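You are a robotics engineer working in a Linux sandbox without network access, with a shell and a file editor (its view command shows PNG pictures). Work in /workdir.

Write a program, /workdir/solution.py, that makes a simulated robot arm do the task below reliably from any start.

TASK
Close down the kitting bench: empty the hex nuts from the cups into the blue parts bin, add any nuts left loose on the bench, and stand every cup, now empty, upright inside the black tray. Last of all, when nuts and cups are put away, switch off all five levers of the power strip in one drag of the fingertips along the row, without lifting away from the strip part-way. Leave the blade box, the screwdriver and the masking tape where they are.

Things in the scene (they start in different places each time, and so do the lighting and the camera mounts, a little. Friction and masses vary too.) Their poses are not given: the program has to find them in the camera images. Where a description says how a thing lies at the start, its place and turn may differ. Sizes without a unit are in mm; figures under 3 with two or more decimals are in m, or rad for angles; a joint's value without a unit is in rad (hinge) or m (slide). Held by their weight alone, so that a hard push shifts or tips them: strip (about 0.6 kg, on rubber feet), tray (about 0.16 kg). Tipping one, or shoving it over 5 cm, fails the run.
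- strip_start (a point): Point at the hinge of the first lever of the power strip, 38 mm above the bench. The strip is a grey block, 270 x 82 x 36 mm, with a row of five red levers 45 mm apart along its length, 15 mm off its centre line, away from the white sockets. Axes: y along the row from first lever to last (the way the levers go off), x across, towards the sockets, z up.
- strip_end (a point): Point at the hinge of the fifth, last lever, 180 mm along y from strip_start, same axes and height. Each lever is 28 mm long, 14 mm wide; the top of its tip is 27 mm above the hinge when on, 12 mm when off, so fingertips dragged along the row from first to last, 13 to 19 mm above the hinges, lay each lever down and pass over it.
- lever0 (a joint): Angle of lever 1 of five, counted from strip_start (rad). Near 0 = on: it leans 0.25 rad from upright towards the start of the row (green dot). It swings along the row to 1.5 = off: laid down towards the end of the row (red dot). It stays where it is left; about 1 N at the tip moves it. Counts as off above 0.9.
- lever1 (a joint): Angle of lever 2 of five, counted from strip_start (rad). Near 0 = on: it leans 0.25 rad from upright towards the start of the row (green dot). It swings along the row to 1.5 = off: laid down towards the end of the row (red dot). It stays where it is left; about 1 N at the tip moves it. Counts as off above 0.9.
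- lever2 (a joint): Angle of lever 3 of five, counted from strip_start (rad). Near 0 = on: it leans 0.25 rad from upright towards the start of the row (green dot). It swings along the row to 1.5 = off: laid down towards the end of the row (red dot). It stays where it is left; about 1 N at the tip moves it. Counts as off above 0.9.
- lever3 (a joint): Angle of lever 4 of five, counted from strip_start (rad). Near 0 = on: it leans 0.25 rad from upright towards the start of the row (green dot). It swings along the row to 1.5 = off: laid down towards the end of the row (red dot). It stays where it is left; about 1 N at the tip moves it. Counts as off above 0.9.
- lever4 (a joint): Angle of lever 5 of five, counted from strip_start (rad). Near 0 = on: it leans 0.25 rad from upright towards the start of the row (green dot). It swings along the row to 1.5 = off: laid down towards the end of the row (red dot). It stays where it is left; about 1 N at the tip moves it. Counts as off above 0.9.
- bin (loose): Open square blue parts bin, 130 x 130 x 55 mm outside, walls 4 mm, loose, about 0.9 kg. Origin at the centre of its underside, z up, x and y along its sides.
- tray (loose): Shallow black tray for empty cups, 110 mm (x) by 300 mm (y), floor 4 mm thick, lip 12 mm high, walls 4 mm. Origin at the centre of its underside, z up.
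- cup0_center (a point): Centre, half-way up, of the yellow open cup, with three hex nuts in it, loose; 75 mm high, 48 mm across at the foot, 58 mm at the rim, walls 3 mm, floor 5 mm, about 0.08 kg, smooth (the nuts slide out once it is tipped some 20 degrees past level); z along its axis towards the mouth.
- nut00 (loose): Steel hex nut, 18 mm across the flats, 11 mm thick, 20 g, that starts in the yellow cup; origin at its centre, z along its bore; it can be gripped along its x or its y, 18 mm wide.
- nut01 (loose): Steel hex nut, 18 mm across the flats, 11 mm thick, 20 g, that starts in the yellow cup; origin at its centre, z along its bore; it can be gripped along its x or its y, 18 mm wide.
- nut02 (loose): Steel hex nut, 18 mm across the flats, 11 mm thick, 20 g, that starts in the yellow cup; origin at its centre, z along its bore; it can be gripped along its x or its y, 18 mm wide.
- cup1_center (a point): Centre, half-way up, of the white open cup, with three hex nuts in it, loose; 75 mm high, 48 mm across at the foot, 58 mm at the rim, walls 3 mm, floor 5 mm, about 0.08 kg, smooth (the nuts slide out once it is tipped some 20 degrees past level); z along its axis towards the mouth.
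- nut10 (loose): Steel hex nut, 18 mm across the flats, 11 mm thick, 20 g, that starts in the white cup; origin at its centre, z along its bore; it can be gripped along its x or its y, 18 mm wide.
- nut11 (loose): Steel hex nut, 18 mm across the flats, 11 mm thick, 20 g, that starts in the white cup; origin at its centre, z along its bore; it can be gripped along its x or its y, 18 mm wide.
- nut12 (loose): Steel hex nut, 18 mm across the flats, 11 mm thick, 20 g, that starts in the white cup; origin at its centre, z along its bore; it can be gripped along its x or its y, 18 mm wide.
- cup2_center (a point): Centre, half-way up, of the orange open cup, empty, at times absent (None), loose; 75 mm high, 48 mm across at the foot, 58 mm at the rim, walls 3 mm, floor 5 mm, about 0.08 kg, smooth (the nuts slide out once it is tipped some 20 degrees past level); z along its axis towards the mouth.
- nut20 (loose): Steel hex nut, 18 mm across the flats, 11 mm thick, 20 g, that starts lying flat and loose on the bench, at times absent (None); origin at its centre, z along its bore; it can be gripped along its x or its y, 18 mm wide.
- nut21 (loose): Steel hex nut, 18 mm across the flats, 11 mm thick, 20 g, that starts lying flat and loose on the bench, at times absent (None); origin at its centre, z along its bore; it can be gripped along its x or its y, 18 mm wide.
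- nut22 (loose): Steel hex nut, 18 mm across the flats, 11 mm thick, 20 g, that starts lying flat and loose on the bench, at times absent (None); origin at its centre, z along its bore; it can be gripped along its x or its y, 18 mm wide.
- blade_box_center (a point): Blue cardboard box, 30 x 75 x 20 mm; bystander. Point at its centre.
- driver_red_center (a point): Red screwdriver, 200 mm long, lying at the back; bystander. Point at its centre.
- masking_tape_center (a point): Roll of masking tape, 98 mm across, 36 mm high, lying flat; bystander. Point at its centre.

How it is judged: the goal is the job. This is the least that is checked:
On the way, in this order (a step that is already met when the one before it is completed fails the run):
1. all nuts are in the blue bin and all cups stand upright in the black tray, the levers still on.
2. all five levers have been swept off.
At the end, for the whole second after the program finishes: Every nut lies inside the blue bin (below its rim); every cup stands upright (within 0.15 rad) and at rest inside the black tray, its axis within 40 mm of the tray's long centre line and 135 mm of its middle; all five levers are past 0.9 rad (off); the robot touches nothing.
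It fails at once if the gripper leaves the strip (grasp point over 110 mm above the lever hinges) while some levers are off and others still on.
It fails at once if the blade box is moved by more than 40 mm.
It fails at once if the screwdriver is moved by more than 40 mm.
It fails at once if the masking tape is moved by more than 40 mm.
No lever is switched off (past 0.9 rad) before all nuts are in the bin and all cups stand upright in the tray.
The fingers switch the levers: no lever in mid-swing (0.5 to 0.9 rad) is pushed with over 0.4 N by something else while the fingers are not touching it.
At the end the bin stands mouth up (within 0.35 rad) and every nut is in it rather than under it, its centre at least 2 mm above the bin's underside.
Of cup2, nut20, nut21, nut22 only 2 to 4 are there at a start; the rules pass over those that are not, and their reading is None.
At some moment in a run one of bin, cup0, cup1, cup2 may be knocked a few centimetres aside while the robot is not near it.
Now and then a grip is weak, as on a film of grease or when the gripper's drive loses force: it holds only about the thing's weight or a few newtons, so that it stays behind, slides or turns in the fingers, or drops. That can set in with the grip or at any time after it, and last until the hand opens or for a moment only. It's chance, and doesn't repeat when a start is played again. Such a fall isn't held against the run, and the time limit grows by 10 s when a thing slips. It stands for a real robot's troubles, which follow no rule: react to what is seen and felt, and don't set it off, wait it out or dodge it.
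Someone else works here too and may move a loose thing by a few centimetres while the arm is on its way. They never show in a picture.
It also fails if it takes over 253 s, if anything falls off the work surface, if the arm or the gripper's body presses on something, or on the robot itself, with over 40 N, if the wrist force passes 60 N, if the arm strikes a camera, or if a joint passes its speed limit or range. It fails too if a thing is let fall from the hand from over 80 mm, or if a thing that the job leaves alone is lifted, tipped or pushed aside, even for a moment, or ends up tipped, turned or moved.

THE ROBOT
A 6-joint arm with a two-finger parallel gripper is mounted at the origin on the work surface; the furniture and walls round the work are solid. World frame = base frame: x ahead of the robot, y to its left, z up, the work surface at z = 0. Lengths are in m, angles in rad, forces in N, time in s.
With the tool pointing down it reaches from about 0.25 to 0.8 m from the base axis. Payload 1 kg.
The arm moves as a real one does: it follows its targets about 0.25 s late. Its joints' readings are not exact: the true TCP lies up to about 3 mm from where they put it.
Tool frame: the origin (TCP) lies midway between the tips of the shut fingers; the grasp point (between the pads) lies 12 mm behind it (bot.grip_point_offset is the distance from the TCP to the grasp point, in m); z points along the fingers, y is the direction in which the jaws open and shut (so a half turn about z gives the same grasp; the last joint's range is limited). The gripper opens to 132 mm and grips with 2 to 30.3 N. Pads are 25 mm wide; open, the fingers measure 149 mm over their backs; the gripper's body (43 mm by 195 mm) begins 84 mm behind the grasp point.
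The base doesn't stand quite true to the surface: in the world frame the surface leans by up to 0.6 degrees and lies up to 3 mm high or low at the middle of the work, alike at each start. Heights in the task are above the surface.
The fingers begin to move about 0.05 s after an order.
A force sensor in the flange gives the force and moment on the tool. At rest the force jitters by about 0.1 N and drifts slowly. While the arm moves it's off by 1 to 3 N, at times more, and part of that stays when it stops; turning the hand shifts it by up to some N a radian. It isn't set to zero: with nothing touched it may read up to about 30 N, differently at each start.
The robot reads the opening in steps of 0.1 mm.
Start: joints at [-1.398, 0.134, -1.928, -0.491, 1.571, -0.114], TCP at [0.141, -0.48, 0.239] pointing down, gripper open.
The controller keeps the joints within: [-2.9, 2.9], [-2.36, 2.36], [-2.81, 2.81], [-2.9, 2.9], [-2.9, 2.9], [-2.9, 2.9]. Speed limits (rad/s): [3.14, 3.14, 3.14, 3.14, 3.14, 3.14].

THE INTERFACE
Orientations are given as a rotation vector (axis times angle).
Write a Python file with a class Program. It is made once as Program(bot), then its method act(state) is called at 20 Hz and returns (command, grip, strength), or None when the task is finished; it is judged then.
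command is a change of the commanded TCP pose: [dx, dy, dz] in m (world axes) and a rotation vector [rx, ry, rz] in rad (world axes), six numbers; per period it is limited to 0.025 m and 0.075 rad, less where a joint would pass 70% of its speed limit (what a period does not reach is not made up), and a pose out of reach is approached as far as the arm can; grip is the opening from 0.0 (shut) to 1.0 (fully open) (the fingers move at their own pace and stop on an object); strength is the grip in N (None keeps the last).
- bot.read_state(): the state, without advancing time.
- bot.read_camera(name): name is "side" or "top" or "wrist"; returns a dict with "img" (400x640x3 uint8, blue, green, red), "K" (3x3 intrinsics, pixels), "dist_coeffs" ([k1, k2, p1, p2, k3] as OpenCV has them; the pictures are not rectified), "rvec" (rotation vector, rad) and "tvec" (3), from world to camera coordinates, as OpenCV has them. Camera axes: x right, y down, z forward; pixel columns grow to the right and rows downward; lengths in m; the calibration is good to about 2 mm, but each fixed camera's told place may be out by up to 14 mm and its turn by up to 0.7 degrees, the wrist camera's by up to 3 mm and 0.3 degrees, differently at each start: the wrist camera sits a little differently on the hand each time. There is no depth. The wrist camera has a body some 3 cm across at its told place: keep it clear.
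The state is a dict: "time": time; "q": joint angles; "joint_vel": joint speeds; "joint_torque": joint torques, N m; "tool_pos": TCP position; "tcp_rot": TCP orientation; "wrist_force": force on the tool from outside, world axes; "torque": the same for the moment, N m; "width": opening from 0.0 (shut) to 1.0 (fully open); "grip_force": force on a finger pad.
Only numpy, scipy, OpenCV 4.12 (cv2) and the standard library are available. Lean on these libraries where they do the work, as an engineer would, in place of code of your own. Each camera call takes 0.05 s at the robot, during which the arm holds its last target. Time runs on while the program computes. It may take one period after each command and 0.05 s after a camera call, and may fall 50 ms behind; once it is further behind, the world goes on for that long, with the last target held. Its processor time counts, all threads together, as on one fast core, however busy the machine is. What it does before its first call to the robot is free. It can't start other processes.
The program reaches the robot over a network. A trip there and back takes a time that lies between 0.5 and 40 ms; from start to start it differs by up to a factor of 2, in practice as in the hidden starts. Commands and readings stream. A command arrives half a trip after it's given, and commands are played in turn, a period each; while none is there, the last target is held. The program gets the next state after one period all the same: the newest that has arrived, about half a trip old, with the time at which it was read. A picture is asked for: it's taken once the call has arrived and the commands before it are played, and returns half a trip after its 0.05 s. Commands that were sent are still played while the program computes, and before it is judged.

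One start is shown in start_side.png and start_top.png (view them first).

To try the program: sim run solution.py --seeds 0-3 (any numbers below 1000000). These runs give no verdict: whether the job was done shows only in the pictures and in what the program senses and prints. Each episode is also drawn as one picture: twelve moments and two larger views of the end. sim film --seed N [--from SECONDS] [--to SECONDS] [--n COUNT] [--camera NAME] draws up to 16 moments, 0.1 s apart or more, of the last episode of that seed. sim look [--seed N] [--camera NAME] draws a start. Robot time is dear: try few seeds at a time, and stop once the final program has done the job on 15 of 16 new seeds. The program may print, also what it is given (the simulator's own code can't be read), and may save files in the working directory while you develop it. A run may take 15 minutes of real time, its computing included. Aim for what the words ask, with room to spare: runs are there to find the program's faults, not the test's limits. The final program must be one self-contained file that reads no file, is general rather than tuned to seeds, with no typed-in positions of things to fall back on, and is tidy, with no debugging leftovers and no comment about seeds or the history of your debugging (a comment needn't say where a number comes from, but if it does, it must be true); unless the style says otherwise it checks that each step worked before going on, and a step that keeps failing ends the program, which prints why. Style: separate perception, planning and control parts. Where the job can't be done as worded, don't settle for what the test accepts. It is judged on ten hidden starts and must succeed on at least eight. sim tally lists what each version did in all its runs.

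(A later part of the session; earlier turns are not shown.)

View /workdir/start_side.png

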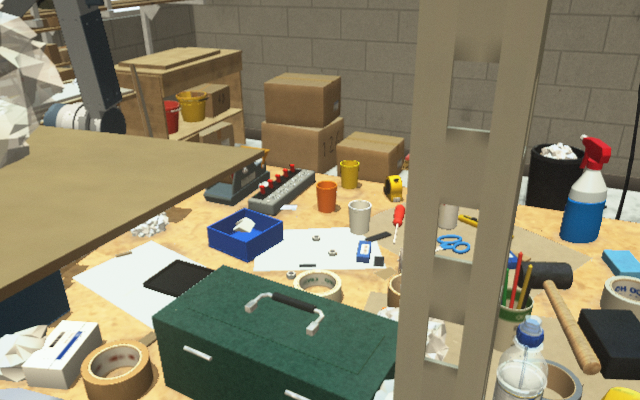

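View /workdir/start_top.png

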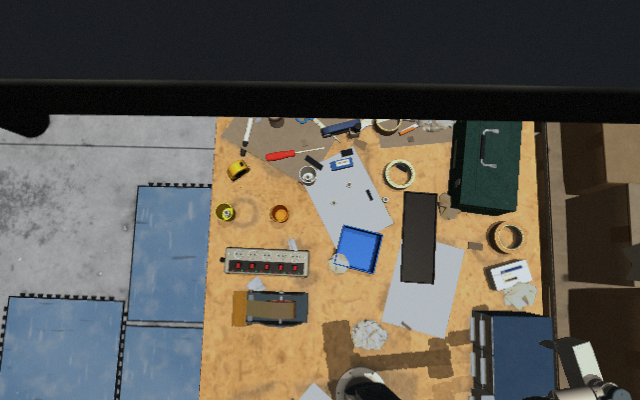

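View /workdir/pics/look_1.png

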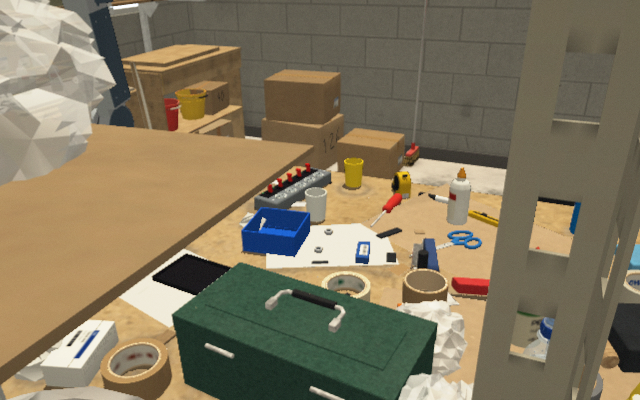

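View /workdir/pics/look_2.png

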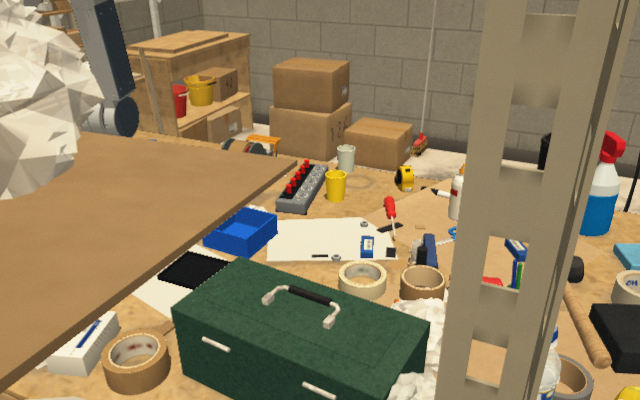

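```bash
cd /workdir; mkdir -p d; cat > probe.py <<'E'
import numpy as np, cv2, pickle, os, time
class Program:
    def __init__(s,bot):
        s.bot=bot
        print([a for a in dir(bot) if not a.startswith('_')], bot.grip_point_offset)
    def act(s,st):
        np.set_printoptions(precision=4,suppress=True)
        print(st)
        out={}
        for n in ('top','side','wrist'):
            c=s.bot.read_camera(n); out[n]=c
            R=cv2.Rodrigues(np.array(c['rvec']))[0]
            print(n,np.array(c['K']).ravel(),c['dist_coeffs'],-R.T@np.array(c['tvec']),R.ravel())
        out['st']=st
        k=len([f for f in os.listdir('d') if f.startswith('p')])
        pickle.dump(out,open('d/p%d_%d.pkl'%(k,os.getpid()),'wb'))
        return None
E
sim run probe.py --seeds 0-7; ls d
```

```text
seed 0: ran (1.5 s)
  peaks (forces smoothed over 0.04 s; joint_speed as a share of its limit): {'wrist_N': 0.04, 'joint_speed': 0.0}
  printed:
    ['MotionError', 'grip_point_offset', 'read_camera', 'read_state'] 0.0115
    {'time': 0.0, 'q': array([-1.3978,  0.1345, -1.9283, -0.4906,  1.5708, -0.1138]), 'joint_vel': array([ 0.0017, -0.0011,  0.0004, -0.001 , -0.003 ,  0.    ]), 'joint_torque': array([  0.0416, -12.0851,  12.6906,  -1.9916,  -0.0106,   0.0215]), 'tool_pos': array([ 0.1414, -0.4794,  0.238 ]), 'tcp_rot': array([-2.5153,  1.8806,  0.0016]), 'wrist_force': array([  8.1624,  15.2368, -25.4928]), 'torque': array([ 0.5113, -0.0361,  0.1435]), 'grip_force': 0.0, 'width': 1.0000227617602429}
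    top [410.9502   0.     317.8949   0.     410.9502 206.4851   0.       0.
       1.    ] [-0.0181  0.      0.      0.      0.    ] [0.4192 0.1442 1.3618] [-0.0031 -1.     -0.0043 -0.9917  0.0036 -0.1283  0.1283  0.0038 -0.9917]
    side [524.951    0.     316.7786   0.     524.951  208.889    0.       0.
       1.    ] [-0.0017  0.      0.      0.      0.    ] [ 1.0455 -0.9522  0.6173] [ 0.9159  0.4008 -0.0234  0.1516 -0.3992 -0.9043 -0.3717  0.8247 -0.4263]
    wrist [300.2666   0.     315.9649   0.     300.2666 194.8729   0.       0.
       1.    ] [-0.0407  0.      0.      0.      0.    ] [ 0.1734 -0.5393  0.3939] [-0.9591 -0.2831 -0.0003 -0.2746  0.9301  0.2439 -0.0688  0.234  -0.9698]
seed 1: ran (1.49 s)
  peaks (forces smoothed over 0.04 s; joint_speed as a share of its limit): {'wrist_N': 0.04, 'joint_speed': 0.0}
  printed:
    ['MotionError', 'grip_point_offset', 'read_camera', 'read_state'] 0.0115
    {'time': 0.0, 'q': array([-1.3978,  0.1345, -1.9283, -0.4906,  1.5708, -0.1138]), 'joint_vel': array([-0.0006,  0.0005,  0.0008,  0.0002,  0.0033,  0.0029]), 'joint_torque': array([  0.0532, -12.1555,  12.7172,  -1.9836,   0.0488,   0.05  ]), 'tool_pos': array([ 0.1414, -0.4794,  0.238 ]), 'tcp_rot': array([-2.5153,  1.8806,  0.0016]), 'wrist_force': array([  2.1443, -14.8475,  -6.5823]), 'torque': array([ 0.045 , -0.0021,  0.0391]), 'grip_force': 0.0, 'width': 1.0000227617602429}
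    top [410.9502   0.     317.8949   0.     410.9502 206.4851   0.       0.
       1.    ] [-0.0181  0.      0.      0.      0.    ] [0.4091 0.1366 1.3509] [-0.0189 -0.9998 -0.0063 -0.9943  0.0195 -0.1045  0.1046  0.0043 -0.9945]
    side [524.951    0.     316.7786   0.     524.951  208.889    0.       0.
       1.    ] [-0.0017  0.      0.      0.      0.    ] [ 1.0634 -0.9482  0.6414] [ 0.9091  0.4162 -0.0139  0.1796 -0.4218 -0.8887 -0.3758  0.8055 -0.4582]
    wrist [300.2666   0.     315.9649   0.     300.2666 194.8729   0.       0.
       1.    ] [-0.0407  0.      0.      0.      0.    ] [ 0.1734 -0.5393  0.3939] [-0.9591 -0.2831 -0.0003 -0.2746  0.9301  0.2439 -0.0688  0.234  -0.9698]
seed 2: ran (1.52 s)
  peaks (forces smoothed over 0.04 s; joint_speed as a share of its limit): {'wrist_N': 0.04, 'joint_speed': 0.0}
  printed:
    ['MotionError', 'grip_point_offset', 'read_camera', 'read_state'] 0.0115
    {'time': 0.0, 'q': array([-1.3978,  0.1345, -1.9283, -0.4906,  1.5708, -0.1138]), 'joint_vel': array([-0.001 , -0.0015,  0.0057,  0.0015,  0.0017, -0.0023]), 'joint_torque': array([  0.0418, -12.2029,  12.6885,  -1.9927,  -0.0057,  -0.0387]), 'tool_pos': array([ 0.1414, -0.4794,  0.238 ]), 'tcp_rot': array([-2.5153,  1.8806,  0.0016]), 'wrist_force': array([ -0.6143,  -5.3932, -21.9629]), 'torque': array([ 0.1106, -0.3326,  0.0804]), 'grip_force': 0.0, 'width': 1.0000227617602429}
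    top [410.9502   0.     317.8949   0.     410.9502 206.4851   0.       0.
       1.    ] [-0.0181  0.      0.      0.      0.    ] [0.4025 0.125  1.3887] [-0.0305 -0.9994 -0.0143 -0.9912  0.0321 -0.1282  0.1285  0.0103 -0.9917]
    side [524.951    0.     316.7786   0.     524.951  208.889    0.       0.
       1.    ] [-0.0017  0.      0.      0.      0.    ] [ 1.0706 -0.9483  0.6379] [ 0.9172  0.3983 -0.0083  0.1642 -0.397  -0.903  -0.3629  0.8269 -0.4296]
    wrist [300.2666   0.     315.9649   0.     300.2666 194.8729   0.       0.
       1.    ] [-0.0407  0.      0.      0.      0.    ] [ 0.1734 -0.5393  0.3939] [-0.9591 -0.2831 -0.0003 -0.2746  0.9301  0.2439 -0.0688  0.234  -0.9698]
seed 3: ran (1.49 s)
  peaks (forces smoothed over 0.04 s; joint_speed as a share of its limit): {'wrist_N': 0.04, 'joint_speed': 0.0}
  printed:
    ['MotionError', 'grip_point_offset', 'read_camera', 'read_state'] 0.0115
    {'time': 0.0, 'q': array([-1.3978,  0.1345, -1.9283, -0.4906,  1.5708, -0.1138]), 'joint_vel': array([-0.0015,  0.0016,  0.004 ,  0.0022, -0.0009, -0.0016]), 'joint_torque': array([ -0.0032, -12.2824,  12.6764,  -1.9324,   0.0196,  -0.0077]), 'tool_pos': array([ 0.1414, -0.4794,  0.238 ]), 'tcp_rot': array([-2.5153,  1.8806,  0.0016]), 'wrist_force': array([7.2897, 0.1979, 1.1245]), 'torque': array([-0.0166, -0.0927,  0.0672]), 'grip_force': 0.0, 'width': 1.0000227617602429}
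    top [410.9502   0.     317.8949   0.     410.9502 206.4851   0.       0.
       1.    ] [-0.0181  0.      0.      0.      0.    ] [0.4168 0.1251 1.3819] [-0.0121 -0.9999 -0.0052 -0.9937  0.0126 -0.1117  0.1118  0.0038 -0.9937]
    side [524.951    0.     316.7786   0.     524.951  208.889    0.       0.
       1.    ] [-0.0017  0.      0.      0.      0.    ] [ 1.045  -0.9472  0.6361] [ 0.9177  0.3965  0.0224  0.1984 -0.4088 -0.8908 -0.3441  0.822  -0.4538]
    wrist [300.2666   0.     315.9649   0.     300.2666 194.8729   0.       0.
       1.    ] [-0.0407  0.      0.      0.      0.    ] [ 0.1734 -0.5393  0.3939] [-0.9591 -0.2831 -0.0003 -0.2746  0.9301  0.2439 -0.0688  0.234  -0.9698]
seed 4: ran (1.5 s)
  peaks (forces smoothed over 0.04 s; joint_speed as a share of its limit): {'wrist_N': 0.04, 'joint_speed': 0.0}
  printed:
    ['MotionError', 'grip_point_offset', 'read_camera', 'read_state'] 0.0115
    {'time': 0.0, 'q': array([-1.3978,  0.1345, -1.9283, -0.4906,  1.5708, -0.1138]), 'joint_vel': array([-0.0003,  0.0007,  0.0027, -0.0011, -0.0018,  0.0008]), 'joint_torque': array([  0.0324, -12.2445,  12.6762,  -1.9714,  -0.0537,  -0.0294]), 'tool_pos': array([ 0.1414, -0.4794,  0.238 ]), 'tcp_rot': array([-2.5153,  1.8806,  0.0016]), 'wrist_force': array([-18.4001,  -1.7456,  -5.4469]), 'torque': array([-0.0902,  0.5049,  0.1632]), 'grip_force': 0.0, 'width': 1.0000227617602429}
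    top [410.9502   0.     317.8949   0.     410.9502 206.4851   0.       0.
       1.    ] [-0.0181  0.      0.      0.      0.    ] [0.4129 0.1336 1.344 ] [-0.038  -0.9993 -0.0022 -0.9907  0.0379 -0.1303  0.1303 -0.0028 -0.9915]
    side [524.951    0.     316.7786   0.     524.951  208.889    0.       0.
       1.    ] [-0.0017  0.      0.      0.      0.    ] [ 1.052  -0.9497  0.6423] [ 0.9086  0.4173  0.019   0.1994 -0.3933 -0.8975 -0.3671  0.8192 -0.4406]
    wrist [300.2666   0.     315.9649   0.     300.2666 194.8729   0.       0.
       1.    ] [-0.0407  0.      0.      0.      0.    ] [ 0.1734 -0.5393  0.3939] [-0.9591 -0.2831 -0.0003 -0.2746  0.9301  0.2439 -0.0688  0.234  -0.9698]
seed 5: ran (1.52 s)
  peaks (forces smoothed over 0.04 s; joint_speed as a share of its limit): {'wrist_N': 0.04, 'joint_speed': 0.0}
  printed:
    ['MotionError', 'grip_point_offset', 'read_camera', 'read_state'] 0.0115
    {'time': 0.0, 'q': array([-1.3978,  0.1345, -1.9283, -0.4906,  1.5708, -0.1138]), 'joint_vel': array([ 0.001 ,  0.0034,  0.002 , -0.0026,  0.0008, -0.    ]), 'joint_torque': array([  0.0377, -12.343 ,  12.6224,  -1.9466,  -0.0682,   0.025 ]), 'tool_pos': array([ 0.1414, -0.4794,  0.238 ]), 'tcp_rot': array([-2.5153,  1.8806,  0.0016]), 'wrist_force': array([  3.2989, -17.8532,  -3.5587]), 'torque': array([-1.2247, -0.1191, -0.5516]), 'grip_force': 0.0, 'width': 1.0000227617602429}
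    top [410.9502   0.     317.8949   0.     410.9502 206.4851   0.       0.
       1.    ] [-0.0181  0.      0.      0.      0.    ] [0.3899 0.1322 1.3764] [-0.0251 -0.9997 -0.0042 -0.9902  0.0255 -0.1377  0.1377  0.0007 -0.9905]
    side [524.951    0.     316.7786   0.     524.951  208.889    0.       0.
       1.    ] [-0.0017  0.      0.      0.      0.    ] [ 1.0699 -0.9591  0.6317] [ 0.9106  0.413  -0.0146  0.1639 -0.3934 -0.9046 -0.3794  0.8214 -0.426 ]
    wrist [300.2666   0.     315.9649   0.     300.2666 194.8729   0.       0.
       1.    ] [-0.0407  0.      0.      0.      0.    ] [ 0.1734 -0.5393  0.3939] [-0.9591 -0.2831 -0.0003 -0.2746  0.9301  0.2439 -0.0688  0.234  -0.9698]
seed 6: ran (1.49 s)
  peaks (forces smoothed over 0.04 s; joint_speed as a share of its limit): {'wrist_N': 0.04, 'joint_speed': 0.0}
  printed:
    ['MotionError', 'grip_point_offset', 'read_camera', 'read_state'] 0.0115
    {'time': 0.0, 'q': array([-1.3978,  0.1345, -1.9283, -0.4906,  1.5708, -0.1138]), 'joint_vel': array([-0.0017,  0.0028,  0.0039, -0.0014, -0.0013,  0.0011]), 'joint_torque': array([  0.0157, -12.2502,  12.685 ,  -1.921 ,   0.0457,   0.024 ]), 'tool_pos': array([ 0.1414, -0.4794,  0.238 ]), 'tcp_rot': array([-2.5153,  1.8806,  0.0016]), 'wrist_force': array([-7.7672, 20.4196,  2.2358]), 'torque': array([ 0.63  ,  0.2924, -0.5729]), 'grip_force': 0.0, 'width': 1.0000227617602429}
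    top [410.9502   0.     317.8949   0.     410.9502 206.4851   0.       0.
       1.    ] [-0.0181  0.      0.      0.      0.    ] [0.3942 0.1154 1.3829] [ 0.0269 -0.9996 -0.0033 -0.9918 -0.0263 -0.1248  0.1247  0.0066 -0.9922]
    side [524.951    0.     316.7786   0.     524.951  208.889    0.       0.
       1.    ] [-0.0017  0.      0.      0.      0.    ] [ 1.0451 -0.9499  0.6478] [ 0.9197  0.3925  0.0099  0.1835 -0.4074 -0.8946 -0.3471  0.8246 -0.4467]
    wrist [300.2666   0.     315.9649   0.     300.2666 194.8729   0.       0.
       1.    ] [-0.0407  0.      0.      0.      0.    ] [ 0.1734 -0.5393  0.3939] [-0.9591 -0.2831 -0.0003 -0.2746  0.9301  0.2439 -0.0688  0.234  -0.9698]
seed 7: ran (1.49 s)
  peaks (forces smoothed over 0.04 s; joint_speed as a share of its limit): {'wrist_N': 0.04, 'joint_speed': 0.0}
  printed:
    ['MotionError', 'grip_point_offset', 'read_camera', 'read_state'] 0.0115
    {'time': 0.0, 'q': array([-1.3978,  0.1345, -1.9283, -0.4906,  1.5708, -0.1138]), 'joint_vel': array([-0.0012,  0.0001,  0.0038,  0.0006,  0.0025, -0.0018]), 'joint_torque': array([  0.031 , -12.1896,  12.6414,  -1.8698,  -0.0469,  -0.0747]), 'tool_pos': array([ 0.1414, -0.4794,  0.238 ]), 'tcp_rot': array([-2.5153,  1.8806,  0.0016]), 'wrist_force': array([  4.3197, -14.3141,   1.5313]), 'torque': array([-0.3286, -0.1207, -0.1409]), 'grip_force': 0.0, 'width': 1.0000227617602429}
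    top [410.9502   0.     317.8949   0.     410.9502 206.4851   0.       0.
       1.    ] [-0.0181  0.      0.      0.      0.    ] [0.4084 0.1413 1.3497] [-0.0121 -0.9997  0.02   -0.9929  0.0097 -0.1188  0.1186 -0.0213 -0.9927]
    side [524.951    0.     316.7786   0.     524.951  208.889    0.       0.
       1.    ] [-0.0017  0.      0.      0.      0.    ] [ 1.0453 -0.9668  0.6164] [ 0.9106  0.4129  0.0191  0.1892 -0.3754 -0.9074 -0.3675  0.8298 -0.4199]
    wrist [300.2666   0.     315.9649   0.     300.2666 194.8729   0.       0.
       1.    ] [-0.0407  0.      0.      0.      0.    ] [ 0.1734 -0.5393  0.3939] [-0.9591 -0.2831 -0.0003 -0.2746  0.9301  0.2439 -0.0688  0.234  -0.9698]
8 run
p0_945.pkl
p1_948.pkl
p2_951.pkl
p3_949.pkl
p4_982.pkl
p5_979.pkl
p6_985.pkl
p7_988.pkl
```

```bash
cd /workdir; cat > ortho.py <<'E'
import numpy as np, cv2, pickle, glob
def ortho(c,z=0,res=0.0015,X=(0.05,0.85),Y=(-0.45,0.65)):
    xs=np.arange(X[1],X[0],-res); ys=np.arange(Y[1],Y[0],-res)
    P=np.stack(list(np.meshgrid(xs,ys,indexing='ij'))+[np.full((len(xs),len(ys)),z)],-1)
    uv=cv2.projectPoints(P.reshape(-1,3),np.array(c['rvec']),np.array(c['tvec']),np.array(c['K']),np.array(c['dist_coeffs']))[0].reshape(len(xs),len(ys),2).astype('f')
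    im=cv2.remap(c['img'],uv[...,0],uv[...,1],cv2.INTER_CUBIC)
    for x in np.arange(0.1,0.85,0.1): cv2.putText(im,'%.1f-'%x,(0,int((X[1]-x)/res)+4),0,0.4,(0,0,255))
    for y in np.arange(-0.4,0.65,0.1): cv2.putText(im,'|%.1f'%y,(int((Y[1]-y)/res),im.shape[0]-4),0,0.4,(0,0,255))
    return im
if __name__=='__main__':
    ims=[ortho(pickle.load(open(f,'rb'))['top']) for f in sorted(glob.glob('d/p*'))]
    for k in (0,1): cv2.imwrite('o%d.png'%k,np.vstack([np.hstack(ims[4*k:4*k+2]),np.hstack(ims[4*k+2:4*k+4])]))
    cv2.imwrite('w.png',pickle.load(open(glob.glob('d/p*')[0],'rb'))['wrist']['img'])
E
python3 ortho.py
```

View /workdir/o0.png

View /workdir/o1.png

View /workdir/w.png

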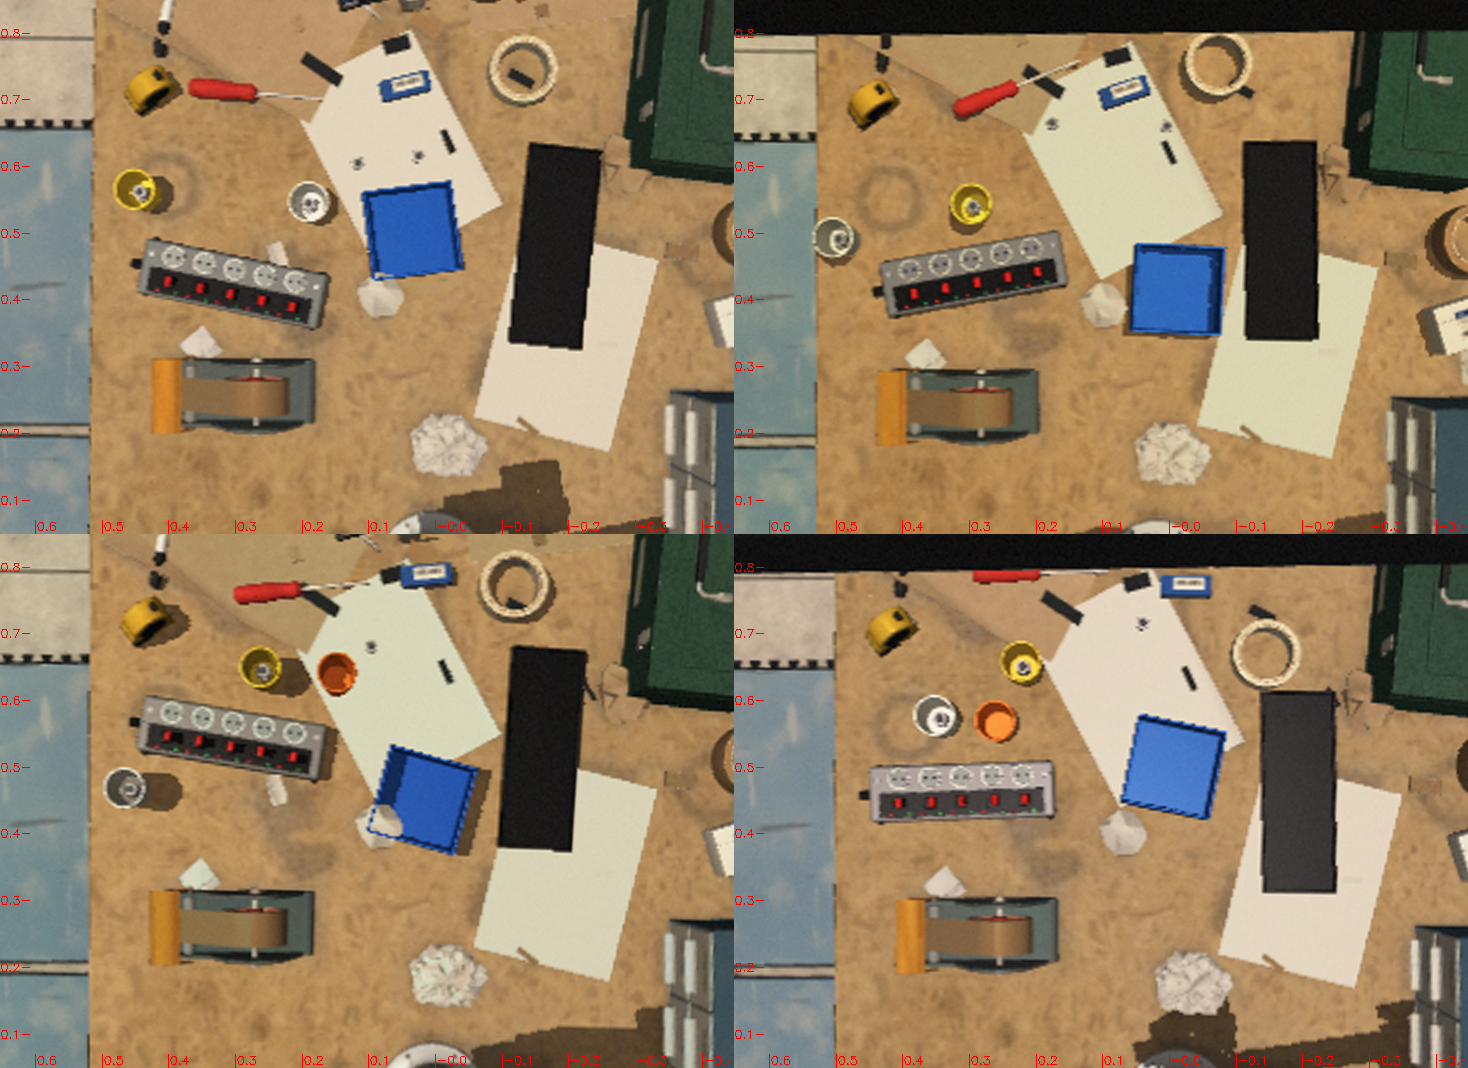

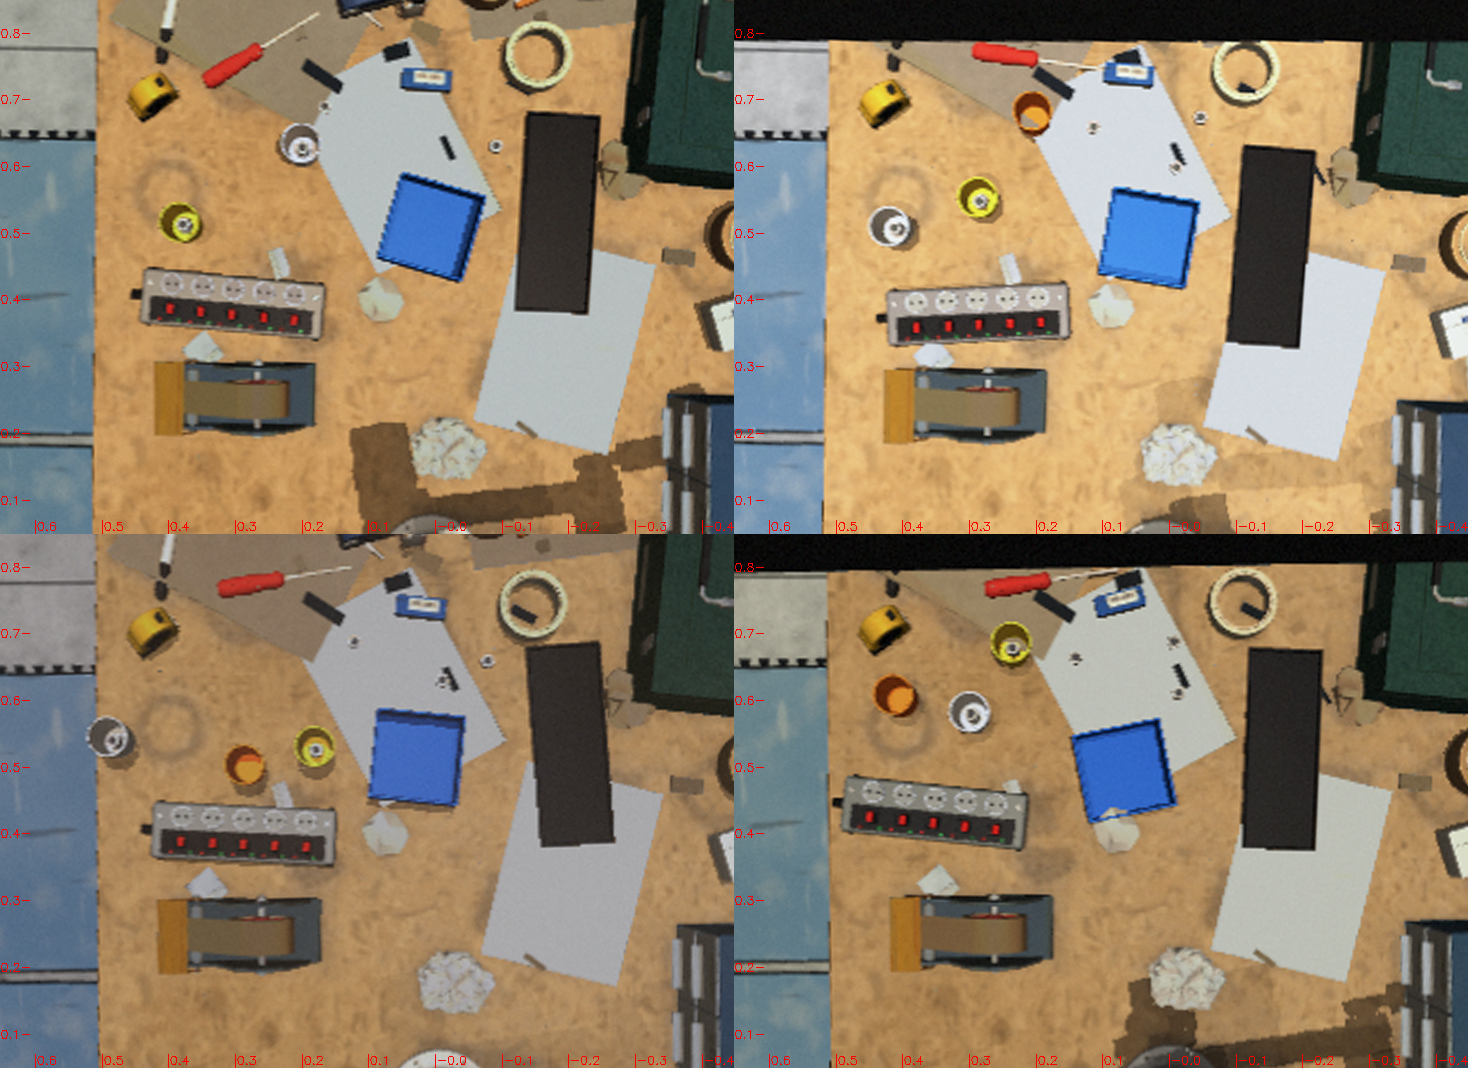

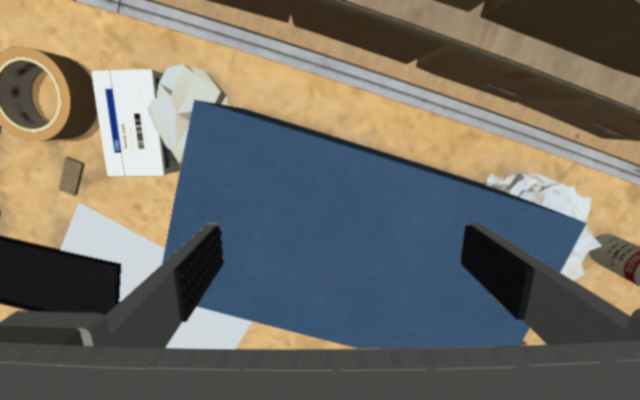

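```bash
cd /workdir; cat > probe2.py <<'E'
import numpy as np, cv2, pickle, os, time
from scipy.spatial.transform import Rotation as Rot
def down(yaw,pitch=0,roll=0): return Rot.from_euler('z',yaw)*Rot.from_euler('y',pitch)*Rot.from_euler('x',np.pi+roll)
class Program:
    def __init__(s,bot):
        s.bot=bot; s.g=s.run(); s.log=[]; s.pics=[]; s.grip=1.
    def act(s,st):
        s.st=st; s.log.append(dict(st))
        return next(s.g,None)
    def move(s,p,R,v=0.3,w=1.0):
        p=np.array(p,float); dp=p-s.p; dr=(R*s.R.inv()).as_rotvec()
        n=int(max(np.linalg.norm(dp)/v,np.linalg.norm(dr)/w,0.3)*1.5*20)
        u=np.linspace(0,1,n+1); u=np.diff(3*u*u-2*u**3)
        for k in u:
            s.log[-1]['cmd']=np.r_[dp*k,dr*k]
            yield np.r_[dp*k,dr*k],s.grip,20
        s.p,s.R=p,R
        for k in range(14): yield np.zeros(6),s.grip,20
        print(round(s.st['time'],2),p,s.st['tool_pos']-p,(Rot.from_rotvec(s.st['tcp_rot'])*R.inv()).as_rotvec(),s.st['q'],s.st['wrist_force'])
    def snap(s,names=('wrist',)):
        for n in names:
            c=s.bot.read_camera(n); c['name']=n; c['st']=s.st; s.pics.append(c)
    def run(s):
        np.set_printoptions(precision=4,suppress=True,linewidth=200)
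        s.p=np.array(s.st['tool_pos']); s.R=Rot.from_rotvec(s.st['tcp_rot'])
        s.snap(('top','side'))
        yield from s.move([0.3,-0.38,0.3],down(-0.8))
        yield from s.move([0.52,-0.1,0.28],down(0)); s.snap()
        yield from s.move([0.55,0.3,0.28],down(0)); s.snap(('wrist','side','top'))
        yield from s.move([0.6,0.3,0.16],down(0)); s.snap()
        s.grip=0.
        yield from s.move([0.48,0.3,0.14],down(0)); s.snap()
        s.grip=1.
        yield from s.move([0.64,0.05,0.12],down(0)); s.snap(('wrist','side'))
        yield from s.move([0.5,0.0,0.15],down(0)); s.snap()
        yield from s.move([0.55,0.1,0.25],down(0.3,-0.8)); s.snap(('wrist','side','top'))
        yield from s.move([0.5,0.1,0.25],down(0.8,0.3,0.6)); s.snap(('wrist','side','top'))
        pickle.dump((s.log,s.pics),open('d/k%d.pkl'%os.getpid(),'wb'))
E
sim run probe2.py --seeds 5,2; ls d pics
```

```text
seed 5: ran (20.37 s)
  peaks (forces smoothed over 0.04 s; joint_speed as a share of its limit): {'wrist_N': 1.0, 'joint_speed': 0.55}
  printed:
    1.79 [ 0.3  -0.38  0.3 ] [-0.0004 -0.0005  0.0003] [-0.001  -0.0006 -0.0011] [-1.0213  0.022  -1.8486 -0.301   1.5708 -0.2202] [  1.5834 -19.8964  -3.5886]
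    4.24 [ 0.52 -0.1   0.28] [-0.0002 -0.0005  0.0005] [-0.0002 -0.0015 -0.0007] [-0.2985  0.1618 -1.757  -0.3494  1.5711 -0.2979] [  1.1699 -22.2047  -3.2333]
    7.02 [0.55 0.3  0.28] [ 0.0001 -0.0005  0.0006] [ 0.0001 -0.0015 -0.0004] [ 0.408   0.4184 -1.4163 -0.2653  1.5703  0.4084] [  1.7371 -22.2307  -3.8872]
    8.59 [0.6  0.3  0.16] [-0.0001 -0.      0.0011] [ 0.     -0.0019  0.0002] [ 0.3792  0.6593 -1.4196 -0.5099  1.5701  0.379 ] [  1.7046 -20.9295  -3.3017]
    9.97 [0.48 0.3  0.14] [ 0.0008 -0.0004  0.0004] [-0.0002 -0.0016 -0.0005] [ 0.4572  0.4567 -1.8428 -0.7301  1.5699  0.4577] [  1.8737 -21.2965  -3.7172]
    12.21 [0.64 0.05 0.12] [-0.0001  0.0001  0.0006] [-0.0005 -0.0016  0.0005] [-0.0102  0.6542 -1.5753 -0.6603  1.5703 -0.0107] [  1.4426 -21.5173  -3.7102]
    13.82 [0.5  0.   0.15] [ 0.0004 -0.0001  0.0002] [-0.     -0.001   0.0003] [-0.1138  0.2929 -2.0558 -0.7788  1.5709 -0.1141] [  1.7674 -21.631   -4.0396]
    15.85 [0.55 0.1  0.25] [ 0.     -0.0005  0.0008] [ 0.0003 -0.0017 -0.0007] [-0.0073  0.3932 -2.2742 -1.8745  1.7892 -0.2169] [ -2.0737 -24.0113  -8.2072]
    18.83 [0.5  0.1  0.25] [-0.0001 -0.0002  0.0005] [ 0.0008 -0.0013 -0.0011] [-0.0069  0.4903 -1.2575  0.453   1.7882 -0.7839] [  6.3296 -25.3868  -3.9387]
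seed 2: ran (20.33 s)
  peaks (forces smoothed over 0.04 s; joint_speed as a share of its limit): {'wrist_N': 1.0, 'joint_speed': 0.55}; upsets: ['bin was moved 19 mm at 12.9 s']
  printed:
    1.78 [ 0.3  -0.38  0.3 ] [-0.0004 -0.0005  0.0003] [-0.001  -0.0006 -0.0011] [-1.0213  0.022  -1.8486 -0.301   1.5708 -0.2202] [ -0.6554  -4.9149 -22.7458]
    4.23 [ 0.52 -0.1   0.28] [-0.0002 -0.0005  0.0005] [-0.0002 -0.0015 -0.0007] [-0.2985  0.1618 -1.757  -0.3494  1.5711 -0.2979] [ -1.3472  -3.5137 -21.0057]
    7.01 [0.55 0.3  0.28] [ 0.0001 -0.0005  0.0006] [ 0.0001 -0.0015 -0.0004] [ 0.408   0.4184 -1.4163 -0.2653  1.5703  0.4084] [ -0.704   -3.2894 -21.9439]
    8.58 [0.6  0.3  0.16] [-0.0001 -0.      0.0011] [ 0.     -0.0019  0.0002] [ 0.3792  0.6593 -1.4196 -0.5099  1.5701  0.379 ] [ -0.9223  -3.4583 -22.6593]
    9.96 [0.48 0.3  0.14] [ 0.0008 -0.0004  0.0004] [-0.0002 -0.0016 -0.0005] [ 0.4572  0.4567 -1.8428 -0.7301  1.5699  0.4577] [ -1.0328  -3.5377 -22.6773]
    12.19 [0.64 0.05 0.12] [-0.0001  0.0001  0.0006] [-0.0005 -0.0016  0.0005] [-0.0102  0.6542 -1.5753 -0.6603  1.5703 -0.0107] [ -0.6322  -2.9635 -21.8128]
    13.79 [0.5  0.   0.15] [ 0.0004 -0.0001  0.0002] [-0.     -0.001   0.0003] [-0.1138  0.2929 -2.0558 -0.7788  1.5709 -0.1141] [ -0.3549  -3.4311 -22.763 ]
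    15.82 [0.55 0.1  0.25] [ 0.     -0.0005  0.0008] [ 0.0003 -0.0017 -0.0007] [-0.0073  0.3932 -2.2742 -1.8745  1.7892 -0.2169] [ -2.8834  -2.7768 -20.9726]
    18.8 [0.5  0.1  0.25] [-0.0001 -0.0002  0.0005] [ 0.0008 -0.0013 -0.0011] [-0.0069  0.4903 -1.2575  0.453   1.7882 -0.7839] [ -1.6816  -2.342  -21.7915]
seed 2 drawn, picture: /workdir/pics/film_10_2.png
seed 5 drawn, picture: /workdir/pics/film_10_5.png
2 run
d:
k1063.pkl
k1064.pkl
p0_945.pkl
p1_948.pkl
p2_951.pkl
p3_949.pkl
p4_982.pkl
p5_979.pkl
p6_985.pkl
p7_988.pkl

pics:
film_10_2.png
film_10_5.png
look_1.png
look_2.png
look_3.png
look_4.png
look_5.png
look_6.png
```

```bash
cd /workdir; cat > sheet.py <<'E'
import numpy as np, cv2
def sheet(ims,fn,cols=3):
    ims=list(ims); h=max(i.shape[0] for i in ims); w=max(i.shape[1] for i in ims)
    ims=[cv2.copyMakeBorder(i,0,h-i.shape[0],0,w-i.shape[1],0) for i in ims]
    while len(ims)%cols: ims.append(ims[0]*0)
    cv2.imwrite(fn,np.vstack([np.hstack(ims[i:i+cols]) for i in range(0,len(ims),cols)]))
E
python3 -c "
import pickle;from sheet import *
for k,f in enumerate(['d/k1063.pkl','d/k1064.pkl']):
  l,p=pickle.load(open(f,'rb'))
  sheet([c['img'] for c in p if c['name']=='wrist']+[p[-2]['img']],'s%d.png'%k)
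"
```

View /workdir/s0.png

View /workdir/s1.png

View /workdir/pics/film_10_5.png

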